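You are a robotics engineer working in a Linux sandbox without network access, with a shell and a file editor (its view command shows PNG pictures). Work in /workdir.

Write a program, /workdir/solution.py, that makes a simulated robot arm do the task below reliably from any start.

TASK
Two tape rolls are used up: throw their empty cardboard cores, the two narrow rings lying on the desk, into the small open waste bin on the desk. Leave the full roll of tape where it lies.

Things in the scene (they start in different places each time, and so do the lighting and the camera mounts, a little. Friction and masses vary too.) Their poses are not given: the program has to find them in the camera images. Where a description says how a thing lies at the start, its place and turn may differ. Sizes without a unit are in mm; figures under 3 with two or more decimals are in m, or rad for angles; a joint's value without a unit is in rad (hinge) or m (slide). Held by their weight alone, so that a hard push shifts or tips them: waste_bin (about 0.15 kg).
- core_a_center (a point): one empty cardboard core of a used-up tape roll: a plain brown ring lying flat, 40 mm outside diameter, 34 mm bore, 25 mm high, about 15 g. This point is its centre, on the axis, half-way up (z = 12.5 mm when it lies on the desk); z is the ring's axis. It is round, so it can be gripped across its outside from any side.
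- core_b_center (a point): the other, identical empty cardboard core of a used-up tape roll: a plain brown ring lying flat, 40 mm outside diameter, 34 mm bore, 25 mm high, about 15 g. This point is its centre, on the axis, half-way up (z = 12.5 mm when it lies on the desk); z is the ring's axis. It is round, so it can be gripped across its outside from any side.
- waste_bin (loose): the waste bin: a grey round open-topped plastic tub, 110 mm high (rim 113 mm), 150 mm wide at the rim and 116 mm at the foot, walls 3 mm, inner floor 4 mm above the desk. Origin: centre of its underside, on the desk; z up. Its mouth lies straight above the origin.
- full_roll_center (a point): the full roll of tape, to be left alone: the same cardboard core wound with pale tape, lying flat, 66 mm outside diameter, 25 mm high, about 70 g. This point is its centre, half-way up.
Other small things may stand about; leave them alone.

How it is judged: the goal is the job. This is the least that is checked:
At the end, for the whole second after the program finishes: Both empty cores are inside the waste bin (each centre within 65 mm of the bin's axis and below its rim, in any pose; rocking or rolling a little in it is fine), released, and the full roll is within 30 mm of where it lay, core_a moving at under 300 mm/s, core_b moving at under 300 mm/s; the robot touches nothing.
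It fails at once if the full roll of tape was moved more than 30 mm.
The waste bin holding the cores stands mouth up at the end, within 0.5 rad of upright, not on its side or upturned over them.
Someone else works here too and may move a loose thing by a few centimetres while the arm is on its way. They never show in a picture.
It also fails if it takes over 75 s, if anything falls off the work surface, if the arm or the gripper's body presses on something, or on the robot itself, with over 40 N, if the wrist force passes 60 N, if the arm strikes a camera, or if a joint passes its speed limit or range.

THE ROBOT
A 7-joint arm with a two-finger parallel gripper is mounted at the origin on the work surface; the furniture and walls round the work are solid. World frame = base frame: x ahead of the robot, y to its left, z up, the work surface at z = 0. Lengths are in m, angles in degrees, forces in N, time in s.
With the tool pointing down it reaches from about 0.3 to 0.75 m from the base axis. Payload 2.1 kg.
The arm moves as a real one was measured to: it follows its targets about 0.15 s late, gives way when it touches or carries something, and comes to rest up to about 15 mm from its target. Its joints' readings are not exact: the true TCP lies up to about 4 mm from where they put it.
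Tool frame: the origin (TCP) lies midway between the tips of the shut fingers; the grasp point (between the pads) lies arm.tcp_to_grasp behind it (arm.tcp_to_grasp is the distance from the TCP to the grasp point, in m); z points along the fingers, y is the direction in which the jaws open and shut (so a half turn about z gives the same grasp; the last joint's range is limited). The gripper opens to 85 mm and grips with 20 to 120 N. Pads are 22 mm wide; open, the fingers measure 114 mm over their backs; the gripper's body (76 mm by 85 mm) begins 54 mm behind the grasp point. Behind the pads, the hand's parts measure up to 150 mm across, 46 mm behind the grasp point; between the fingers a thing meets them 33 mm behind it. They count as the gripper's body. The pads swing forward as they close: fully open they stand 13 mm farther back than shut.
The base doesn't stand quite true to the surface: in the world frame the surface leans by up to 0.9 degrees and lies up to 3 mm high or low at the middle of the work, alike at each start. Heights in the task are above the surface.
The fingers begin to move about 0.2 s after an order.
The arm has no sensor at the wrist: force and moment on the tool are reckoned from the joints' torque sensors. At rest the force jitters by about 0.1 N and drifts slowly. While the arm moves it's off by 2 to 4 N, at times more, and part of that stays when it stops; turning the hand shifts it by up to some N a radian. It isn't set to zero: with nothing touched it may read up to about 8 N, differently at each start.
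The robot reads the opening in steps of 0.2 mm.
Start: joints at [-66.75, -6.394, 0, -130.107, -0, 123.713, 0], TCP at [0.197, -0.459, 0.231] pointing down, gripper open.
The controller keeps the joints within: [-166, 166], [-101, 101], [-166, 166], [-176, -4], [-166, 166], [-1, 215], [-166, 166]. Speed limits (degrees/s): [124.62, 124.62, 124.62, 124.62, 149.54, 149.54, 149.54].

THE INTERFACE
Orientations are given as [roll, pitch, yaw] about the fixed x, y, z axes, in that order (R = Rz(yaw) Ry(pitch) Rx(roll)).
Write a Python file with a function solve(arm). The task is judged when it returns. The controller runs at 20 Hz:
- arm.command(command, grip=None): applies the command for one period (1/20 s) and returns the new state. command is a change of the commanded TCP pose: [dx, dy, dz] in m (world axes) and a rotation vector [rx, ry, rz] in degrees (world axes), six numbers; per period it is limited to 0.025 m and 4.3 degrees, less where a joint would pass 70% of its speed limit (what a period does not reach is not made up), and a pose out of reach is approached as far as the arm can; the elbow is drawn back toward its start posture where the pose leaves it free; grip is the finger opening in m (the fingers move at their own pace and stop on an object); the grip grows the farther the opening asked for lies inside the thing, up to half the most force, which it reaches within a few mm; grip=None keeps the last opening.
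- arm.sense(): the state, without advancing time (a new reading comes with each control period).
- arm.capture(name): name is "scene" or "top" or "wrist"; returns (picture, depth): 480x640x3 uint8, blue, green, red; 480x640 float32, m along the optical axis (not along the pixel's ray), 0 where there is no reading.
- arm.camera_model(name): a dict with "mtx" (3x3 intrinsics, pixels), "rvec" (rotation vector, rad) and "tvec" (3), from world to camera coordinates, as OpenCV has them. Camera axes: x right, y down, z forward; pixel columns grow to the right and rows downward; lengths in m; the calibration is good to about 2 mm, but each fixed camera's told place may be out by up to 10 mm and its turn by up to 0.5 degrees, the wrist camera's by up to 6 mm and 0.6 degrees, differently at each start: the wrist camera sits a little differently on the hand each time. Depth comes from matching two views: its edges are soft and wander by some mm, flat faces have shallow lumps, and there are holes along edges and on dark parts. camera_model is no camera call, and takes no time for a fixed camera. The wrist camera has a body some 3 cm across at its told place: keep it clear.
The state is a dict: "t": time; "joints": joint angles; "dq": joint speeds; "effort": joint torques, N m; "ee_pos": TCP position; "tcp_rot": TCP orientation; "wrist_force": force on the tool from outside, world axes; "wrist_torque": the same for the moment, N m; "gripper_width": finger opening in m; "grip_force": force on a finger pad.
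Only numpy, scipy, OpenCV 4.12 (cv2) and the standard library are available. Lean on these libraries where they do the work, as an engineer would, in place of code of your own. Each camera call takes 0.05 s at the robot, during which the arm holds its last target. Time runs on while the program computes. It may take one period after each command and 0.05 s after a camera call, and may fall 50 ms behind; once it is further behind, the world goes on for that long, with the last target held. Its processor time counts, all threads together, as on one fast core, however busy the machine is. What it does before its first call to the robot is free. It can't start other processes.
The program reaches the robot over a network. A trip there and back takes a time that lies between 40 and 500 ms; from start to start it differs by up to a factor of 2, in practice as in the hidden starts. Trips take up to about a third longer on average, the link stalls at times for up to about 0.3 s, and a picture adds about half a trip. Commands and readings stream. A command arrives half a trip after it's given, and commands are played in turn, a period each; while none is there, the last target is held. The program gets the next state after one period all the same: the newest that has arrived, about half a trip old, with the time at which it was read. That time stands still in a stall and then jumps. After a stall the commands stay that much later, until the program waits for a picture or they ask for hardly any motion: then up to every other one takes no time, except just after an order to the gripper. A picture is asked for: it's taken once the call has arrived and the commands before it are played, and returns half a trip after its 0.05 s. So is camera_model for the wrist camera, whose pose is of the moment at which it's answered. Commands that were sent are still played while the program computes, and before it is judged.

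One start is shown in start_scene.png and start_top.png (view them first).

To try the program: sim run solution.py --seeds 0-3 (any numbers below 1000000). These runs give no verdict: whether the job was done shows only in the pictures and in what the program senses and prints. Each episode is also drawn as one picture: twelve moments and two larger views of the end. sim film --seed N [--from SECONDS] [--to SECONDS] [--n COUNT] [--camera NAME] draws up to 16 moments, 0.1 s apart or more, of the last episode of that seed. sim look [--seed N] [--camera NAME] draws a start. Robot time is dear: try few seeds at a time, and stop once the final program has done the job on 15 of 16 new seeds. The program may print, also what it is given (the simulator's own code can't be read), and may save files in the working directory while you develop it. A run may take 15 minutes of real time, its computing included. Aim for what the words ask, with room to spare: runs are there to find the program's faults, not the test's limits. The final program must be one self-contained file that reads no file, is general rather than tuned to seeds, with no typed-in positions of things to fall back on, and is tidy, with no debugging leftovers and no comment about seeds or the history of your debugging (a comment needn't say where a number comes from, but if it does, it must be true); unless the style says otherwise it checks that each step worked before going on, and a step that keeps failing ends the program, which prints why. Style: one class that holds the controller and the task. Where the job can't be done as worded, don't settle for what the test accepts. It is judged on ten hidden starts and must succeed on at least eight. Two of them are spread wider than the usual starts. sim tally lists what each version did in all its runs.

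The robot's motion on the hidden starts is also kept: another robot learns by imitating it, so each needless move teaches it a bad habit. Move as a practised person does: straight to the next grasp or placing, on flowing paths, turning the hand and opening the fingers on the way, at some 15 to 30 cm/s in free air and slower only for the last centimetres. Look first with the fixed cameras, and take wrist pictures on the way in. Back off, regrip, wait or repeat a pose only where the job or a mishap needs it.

View /workdir/start_scene.png

View /workdir/start_top.png

```bash
cd /workdir; ls -la; sim --help; sim run --help; sim look --help; nproc; python3 -V
```

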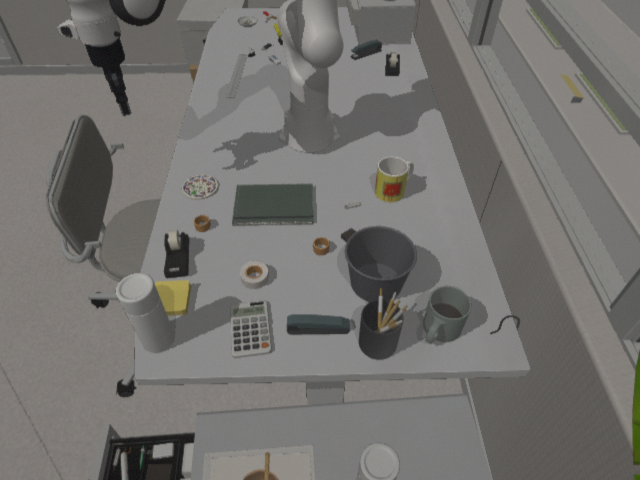

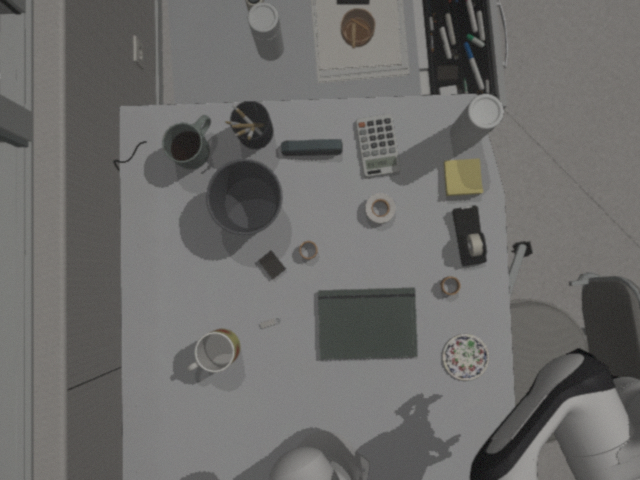

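```text
total 844
drwxr-xr-x  3 agent agent   4096 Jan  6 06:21 .
drwxr-xr-x 23 root  root    4096 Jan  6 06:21 ..
drwxr-xr-x  2 agent agent   4096 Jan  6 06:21 pics
-rw-r--r--  1 agent agent 415153 Jan  1  1970 start_scene.png
-rw-r--r--  1 agent agent 433541 Jan  1  1970 start_top.png
usage: sim [-h] {run,look,film,tally} ...

positional arguments:
  {run,look,film,tally}

options:
  -h, --help            show this help message and exit
usage: sim run [-h] [--seeds SEEDS] [--film] program

positional arguments:
  program

options:
  -h, --help     show this help message and exit
  --seeds SEEDS
  --film
usage: sim look [-h] [--seed SEED] [--camera CAMERA]

options:
  -h, --help       show this help message and exit
  --seed SEED
  --camera CAMERA
4
Python 3.13.15
```

```bash
cd /workdir; for s in 1 2 3 4 5 6 7 8; do sim look --seed $s --camera top; done; sim look --seed 1 --camera wrist; ls pics; sim tally
```

```text
picture: /workdir/pics/look_1.png
picture: /workdir/pics/look_2.png
picture: /workdir/pics/look_3.png
picture: /workdir/pics/look_4.png
picture: /workdir/pics/look_5.png
picture: /workdir/pics/look_6.png
picture: /workdir/pics/look_7.png
picture: /workdir/pics/look_8.png
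picture: /workdir/pics/look_9.png
look_1.png
look_2.png
look_3.png
look_4.png
look_5.png
look_6.png
look_7.png
look_8.png
look_9.png
no runs yet
```

```bash
cd /workdir; python3 -c "
import cv2,numpy as np
im=[cv2.imread(f'pics/look_{i}.png') for i in range(1,10)]
print([i.shape for i in im])
cv2.imwrite('m.png',np.vstack([np.hstack(im[i:i+3]) for i in (0,3,6)]))"
```

View /workdir/m.png

```text
[(480, 640, 3), (480, 640, 3), (480, 640, 3), (480, 640, 3), (480, 640, 3), (480, 640, 3), (480, 640, 3), (480, 640, 3), (480, 640, 3)]
```

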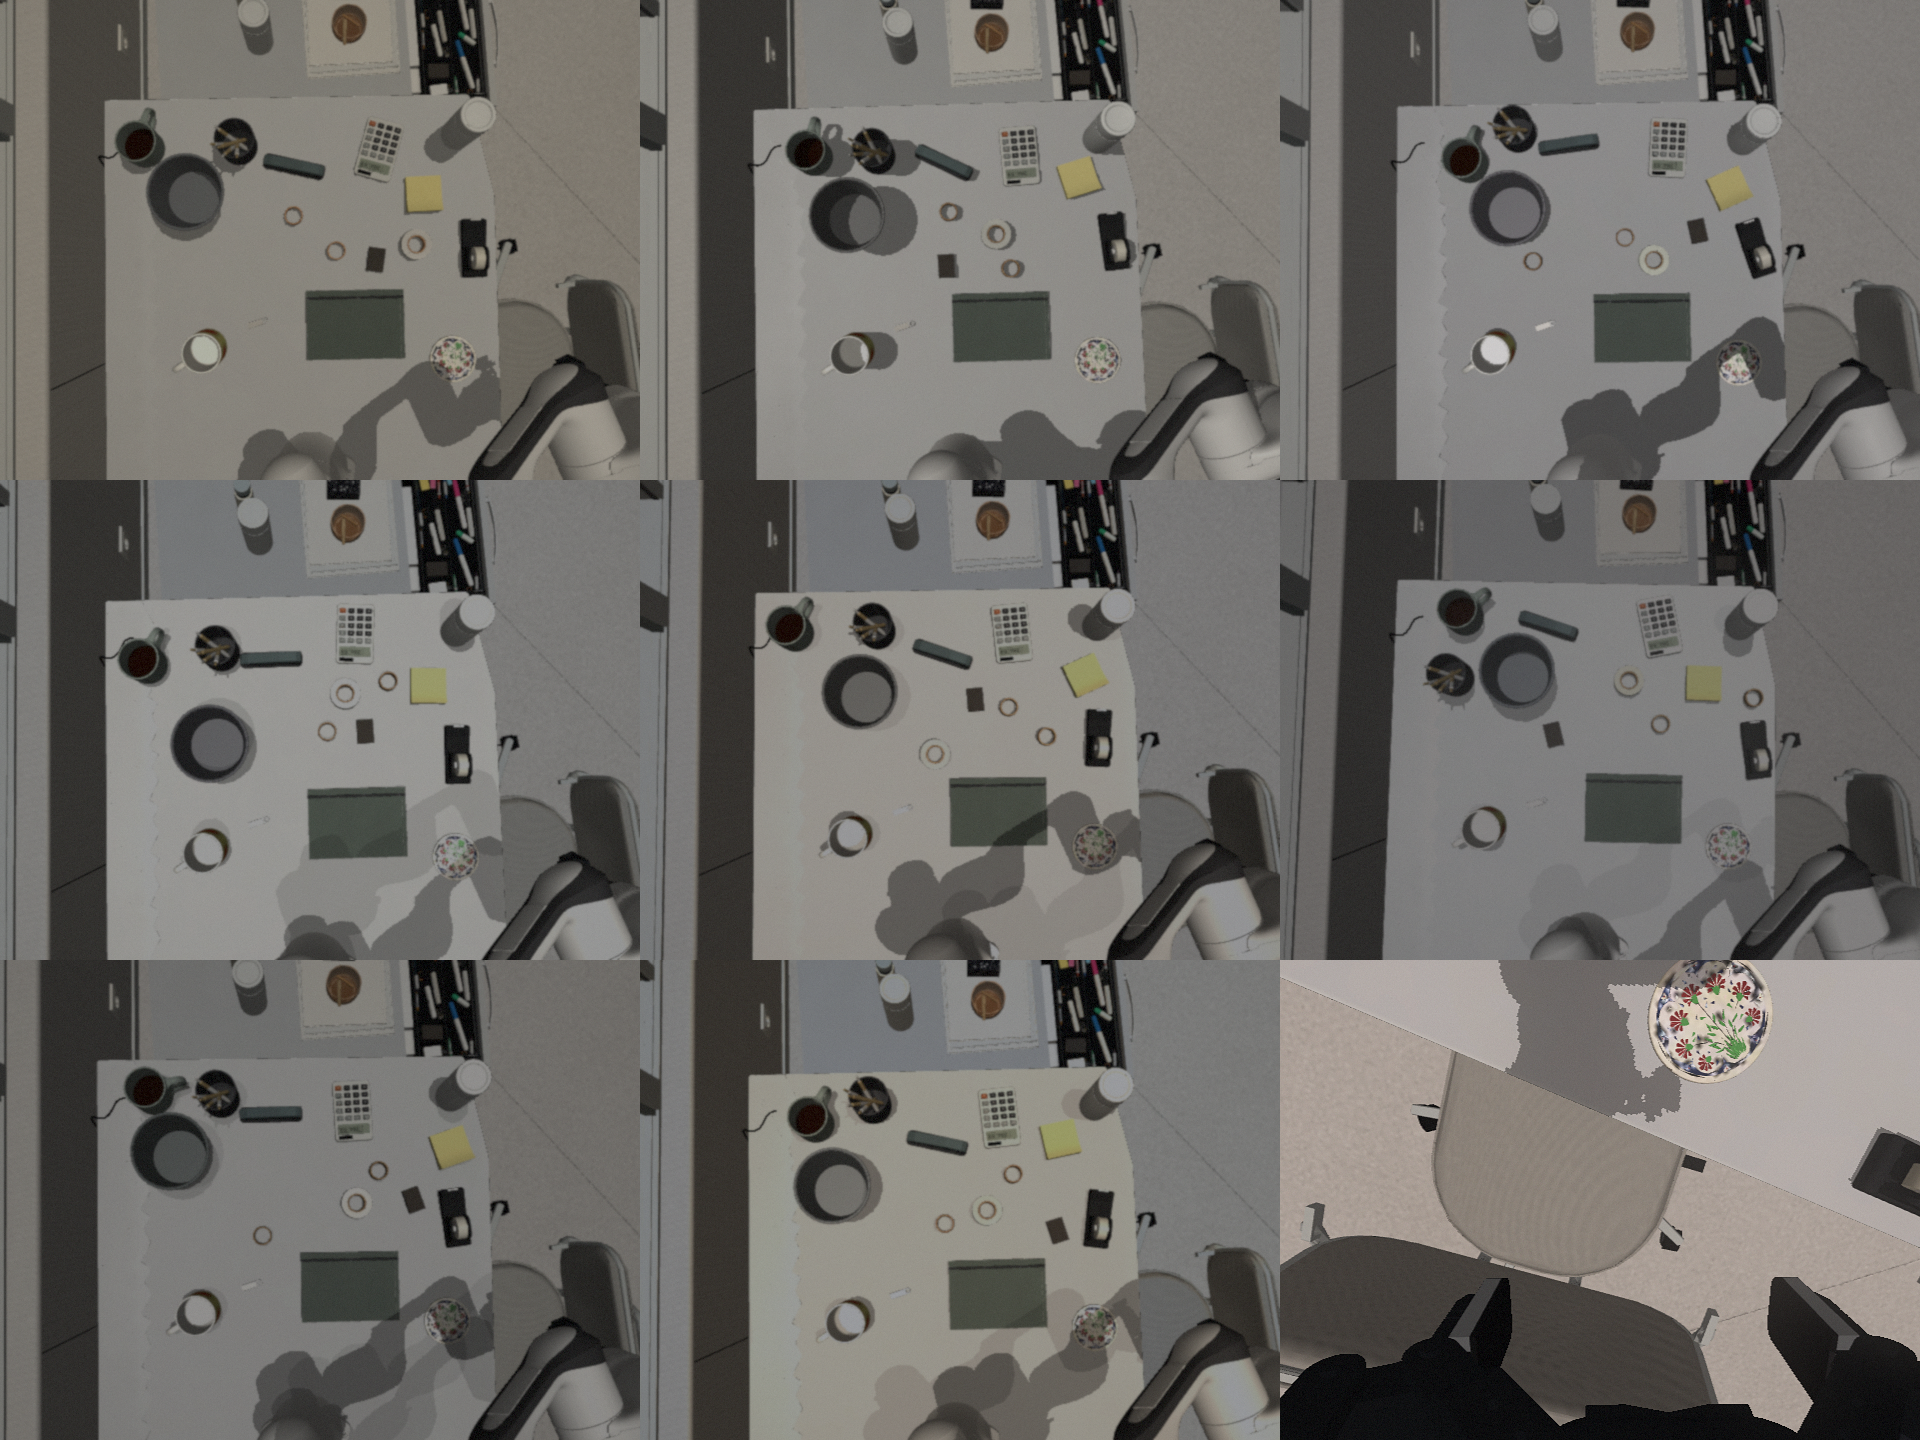

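```bash
cd /workdir; mkdir -p data; cat > probe.py <<'E'
import numpy as np, pickle, time, os
def solve(arm):
    d={}
    s=arm.sense(); print(s, arm.tcp_to_grasp)
    for n in ("top","scene","wrist"):
        d[n]=(*arm.capture(n),arm.camera_model(n)); print(n,arm.sense()['t'],d[n][2])
    d['s']=arm.sense()
    k=len(os.listdir('data'))
    pickle.dump(d,open(f'data/p{k}_{int(time.time()*1000)%100000}.pkl','wb'))
E
sim run probe.py --seeds 1-6; ls data
```

```text
seed 1: ran (2.37 s)
  peaks (forces smoothed over 0.04 s; joint_speed as a share of its limit): {'wrist_N': 0.07, 'joint_speed': 0.0}
  printed:
    {'t': 0.0, 'joints': array([-6.67494934e+01, -6.40569786e+00,  2.23232274e-04, -1.30145616e+02,
            1.48507951e-04,  1.23715652e+02, -2.28347005e-04]), 'dq': array([-0.03265786, -0.07414976,  0.06521171, -0.04839986,  0.01284099,
            0.07270954,  0.03410204]), 'effort': array([  0.6028057 , -26.75130095,   0.56047652,  22.25100181,
             0.65896782,   2.25878628,   0.05002699]), 'ee_pos': array([ 0.19728149, -0.45916792,  0.23111578]), 'tcp_rot': array([-1.79999901e+02,  2.42656045e-02, -6.67491256e+01]), 'wrist_force': array([-0.25836285, -3.14381056, -0.80522441]), 'wrist_torque': array([-0.01055878, -0.00055707, -0.04551134]), 'grip_force': 0.0, 'gripper_width': 0.085456} 0.0187
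    top 0.2167 {'mtx': array([[620.93343741,   0.        , 314.30524904],
           [  0.        , 620.93343741, 238.58021367],
           [  0.        ,   0.        ,   1.        ]]), 'rvec': array([ 2.18017065, -2.22217978,  0.05521449]), 'tvec': array([0.0056239 , 0.47900051, 1.32982297])}
    scene 0.5167 {'mtx': array([[481.72933024,   0.        , 316.47764279],
           [  0.        , 481.72933024, 246.81237932],
           [  0.        ,   0.        ,   1.        ]]), 'rvec': array([ 1.78656931,  1.8231068 , -0.68346145]), 'tvec': array([ 0.00484134, -0.37673949,  1.48818679])}
    wrist 0.9833 {'mtx': array([[427.69335163,   0.        , 323.8130763 ],
           [  0.        , 427.69335163, 245.50426621],
           [  0.        ,   0.        ,   1.        ]]), 'rvec': array([-2.82513032, -0.58005521, -0.07704302]), 'tvec': array([ 0.01533359, -0.51662696,  0.24937512])}
seed 2: ran (2.34 s)
  peaks (forces smoothed over 0.04 s; joint_speed as a share of its limit): {'wrist_N': 0.07, 'joint_speed': 0.0}
  printed:
    {'t': 0.0, 'joints': array([-6.67487608e+01, -6.40567924e+00,  5.73259007e-04, -1.30145125e+02,
           -4.43601261e-04,  1.23716089e+02,  1.34349741e-04]), 'dq': array([ 0.03604047, -0.05559376,  0.04286888, -0.12253916,  0.00709977,
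            0.04897918,  0.01972578]), 'effort': array([ -0.10457274, -27.63136582,  -0.17646842,  23.85312515,
             0.40232947,   2.71773701,   0.06003852]), 'ee_pos': array([ 0.19729061, -0.45917026,  0.23112017]), 'tcp_rot': array([ 1.79999567e+02,  2.33566438e-02, -6.67480793e+01]), 'wrist_force': array([-0.16452909, -0.06467337, -2.92286034]), 'wrist_torque': array([ 0.07093526, -0.21373023, -0.00359144]), 'grip_force': 0.0, 'gripper_width': 0.085456} 0.0187
    top 0.2167 {'mtx': array([[620.93343741,   0.        , 314.30524904],
           [  0.        , 620.93343741, 238.58021367],
           [  0.        ,   0.        ,   1.        ]]), 'rvec': array([ 2.15179705, -2.21768525,  0.07153871]), 'tvec': array([0.01275476, 0.50220336, 1.35197663])}
    scene 0.5 {'mtx': array([[481.72933024,   0.        , 316.47764279],
           [  0.        , 481.72933024, 246.81237932],
           [  0.        ,   0.        ,   1.        ]]), 'rvec': array([ 1.76344811,  1.83834437, -0.68585402]), 'tvec': array([ 0.03613771, -0.34688983,  1.47808841])}
    wrist 0.9583 {'mtx': array([[427.69335163,   0.        , 323.8130763 ],
           [  0.        , 427.69335163, 245.50426621],
           [  0.        ,   0.        ,   1.        ]]), 'rvec': array([-2.82513058, -0.58005537, -0.07704283]), 'tvec': array([ 0.01532687, -0.51662548,  0.24937662])}
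seed 3: ran (2.42 s)
  peaks (forces smoothed over 0.04 s; joint_speed as a share of its limit): {'wrist_N': 0.07, 'joint_speed': 0.0}
  printed:
    {'t': 0.0, 'joints': array([-6.67492887e+01, -6.40577716e+00,  2.96852955e-05, -1.30145187e+02,
            8.80983827e-04,  1.23715366e+02,  3.05960953e-04]), 'dq': array([ 0.01176411, -0.04641492,  0.0058197 , -0.11171072, -0.01543228,
            0.00910981,  0.01366083]), 'effort': array([ -0.98504109, -25.14778474,  -1.1003235 ,  21.67948907,
             0.48676529,   2.31842299,   0.16703671]), 'ee_pos': array([ 0.19728455, -0.4591687 ,  0.23111942]), 'tcp_rot': array([-1.79999271e+02,  2.40439536e-02, -6.67500541e+01]), 'wrist_force': array([1.29314573, 0.90847879, 1.90537989]), 'wrist_torque': array([-0.02162192, -0.10517563,  0.04996835]), 'grip_force': 0.0, 'gripper_width': 0.085456} 0.0187
    top 0.2333 {'mtx': array([[620.93343741,   0.        , 314.30524904],
           [  0.        , 620.93343741, 238.58021367],
           [  0.        ,   0.        ,   1.        ]]), 'rvec': array([ 2.18175123, -2.20883918,  0.05904097]), 'tvec': array([-0.00140653,  0.49515439,  1.35325741])}
    scene 0.5417 {'mtx': array([[481.72933024,   0.        , 316.47764279],
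           [  0.        , 481.72933024, 246.81237932],
           [  0.        ,   0.        ,   1.        ]]), 'rvec': array([ 1.76661602,  1.82014099, -0.68977028]), 'tvec': array([ 0.00970649, -0.33773252,  1.49247573])}
    wrist 1.0333 {'mtx': array([[427.69335163,   0.        , 323.8130763 ],
           [  0.        , 427.69335163, 245.50426621],
           [  0.        ,   0.        ,   1.        ]]), 'rvec': array([-2.82513051, -0.58005525, -0.07704303]), 'tvec': array([ 0.01533548, -0.51662733,  0.24937478])}
seed 4: ran (2.25 s)
  peaks (forces smoothed over 0.04 s; joint_speed as a share of its limit): {'wrist_N': 0.07, 'joint_speed': 0.0}
  printed:
    {'t': 0.0, 'joints': array([-6.67493651e+01, -6.40567495e+00,  4.19577730e-04, -1.30144750e+02,
            2.62034096e-04,  1.23715328e+02, -8.75048987e-04]), 'dq': array([-0.00639775, -0.09281309, -0.00635354, -0.07766511,  0.00240483,
            0.02809133,  0.01354024]), 'effort': array([  1.81683414, -26.6390055 ,   1.66128285,  23.12405592,
             1.38593861,   2.71961675,   0.24248495]), 'ee_pos': array([ 0.19728628, -0.45917108,  0.23112192]), 'tcp_rot': array([-1.79999829e+02,  2.37468677e-02, -6.67482186e+01]), 'wrist_force': array([-4.25452933, -1.18699852, -0.80917551]), 'wrist_torque': array([-0.19006709,  0.59807274,  0.21129753]), 'grip_force': 0.0, 'gripper_width': 0.085456} 0.0187
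    top 0.1917 {'mtx': array([[620.93343741,   0.        , 314.30524904],
           [  0.        , 620.93343741, 238.58021367],
           [  0.        ,   0.        ,   1.        ]]), 'rvec': array([ 2.15013766, -2.22750377,  0.08766628]), 'tvec': array([0.0068503 , 0.51674228, 1.3113252 ])}
    scene 0.4667 {'mtx': array([[481.72933024,   0.        , 316.47764279],
           [  0.        , 481.72933024, 246.81237932],
           [  0.        ,   0.        ,   1.        ]]), 'rvec': array([ 1.76015166,  1.85713887, -0.69657233]), 'tvec': array([ 0.04181964, -0.35475545,  1.50195232])}
    wrist 0.8833 {'mtx': array([[427.69335163,   0.        , 323.8130763 ],
           [  0.        , 427.69335163, 245.50426621],
           [  0.        ,   0.        ,   1.        ]]), 'rvec': array([-2.82513061, -0.58005519, -0.07704298]), 'tvec': array([ 0.01533345, -0.51662691,  0.24937523])}
seed 5: ran (2.6 s)
  peaks (forces smoothed over 0.04 s; joint_speed as a share of its limit): {'wrist_N': 0.07, 'joint_speed': 0.0}
  printed:
    {'t': 0.0, 'joints': array([-6.67492477e+01, -6.40625202e+00,  2.78066165e-04, -1.30146017e+02,
            3.65419251e-04,  1.23714645e+02, -1.03988412e-03]), 'dq': array([-0.01576243, -0.1133862 ,  0.02914029, -0.08935861,  0.00506771,
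           -0.02124938, -0.01342429]), 'effort': array([  0.53055276, -26.12107918,   0.39804222,  21.84218878,
             0.89547171,   1.80621649,  -0.02984984]), 'ee_pos': array([ 0.1972818 , -0.45916025,  0.2311159 ]), 'tcp_rot': array([-1.79999727e+02,  2.51199547e-02, -6.67481343e+01]), 'wrist_force': array([-0.38048776, -1.88547143, -0.65946575]), 'wrist_torque': array([-0.68919021,  0.19362836, -0.13971444]), 'grip_force': 0.0, 'gripper_width': 0.085456} 0.0187
    top 0.2667 {'mtx': array([[620.93343741,   0.        , 314.30524904],
           [  0.        , 620.93343741, 238.58021367],
           [  0.        ,   0.        ,   1.        ]]), 'rvec': array([ 2.15920964, -2.20819026,  0.090956  ]), 'tvec': array([0.00459264, 0.50374591, 1.34055858])}
    scene 0.625 {'mtx': array([[481.72933024,   0.        , 316.47764279],
           [  0.        , 481.72933024, 246.81237932],
           [  0.        ,   0.        ,   1.        ]]), 'rvec': array([ 1.78230854,  1.8178763 , -0.71517008]), 'tvec': array([ 0.01566502, -0.34555981,  1.48854976])}
    wrist 1.2 {'mtx': array([[427.69335163,   0.        , 323.8130763 ],
           [  0.        , 427.69335163, 245.50426621],
           [  0.        ,   0.        ,   1.        ]]), 'rvec': array([-2.82513049, -0.5800553 , -0.07704284]), 'tvec': array([ 0.01533037, -0.51662537,  0.24937619])}
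seed 6: ran (2.13 s)
  peaks (forces smoothed over 0.04 s; joint_speed as a share of its limit): {'wrist_N': 0.07, 'joint_speed': 0.0}
  printed:
    {'t': 0.0, 'joints': array([-6.67500865e+01, -6.40634141e+00,  2.58408895e-04, -1.30145420e+02,
           -6.24465687e-04,  1.23715995e+02, -9.82538167e-05]), 'dq': array([ 0.01011487, -0.09645391,  0.00015651, -0.07422505, -0.00596646,
            0.02524991,  0.01794459]), 'effort': array([ -0.16086569, -26.31546036,  -0.25873904,  23.65672262,
             0.10564247,   3.24979876,  -0.44145884]), 'ee_pos': array([ 0.19727642, -0.45917475,  0.23112346]), 'tcp_rot': array([ 1.79999452e+02,  2.30837346e-02, -6.67493848e+01]), 'wrist_force': array([-0.16836596,  3.07788458,  0.18278731]), 'wrist_torque': array([ 0.47556428,  0.05887504, -0.51113311]), 'grip_force': 0.0, 'gripper_width': 0.085456} 0.0187
    top 0.175 {'mtx': array([[620.93343741,   0.        , 314.30524904],
           [  0.        , 620.93343741, 238.58021367],
           [  0.        ,   0.        ,   1.        ]]), 'rvec': array([ 2.21569796, -2.15993813,  0.0720272 ]), 'tvec': array([-0.02797253,  0.49263491,  1.3501987 ])}
    scene 0.4167 {'mtx': array([[481.72933024,   0.        , 316.47764279],
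           [  0.        , 481.72933024, 246.81237932],
           [  0.        ,   0.        ,   1.        ]]), 'rvec': array([ 1.78696355,  1.82399909, -0.71035016]), 'tvec': array([ 0.01723396, -0.34746051,  1.51112995])}
    wrist 0.775 {'mtx': array([[427.69335163,   0.        , 323.8130763 ],
           [  0.        , 427.69335163, 245.50426621],
           [  0.        ,   0.        ,   1.        ]]), 'rvec': array([-2.82513068, -0.58005487, -0.0770429 ]), 'tvec': array([ 0.01533442, -0.51662739,  0.24937495])}
6 run
p0_88975.pkl
p1_89094.pkl
p2_89201.pkl
p3_89458.pkl
p4_2279.pkl
p5_2972.pkl
```

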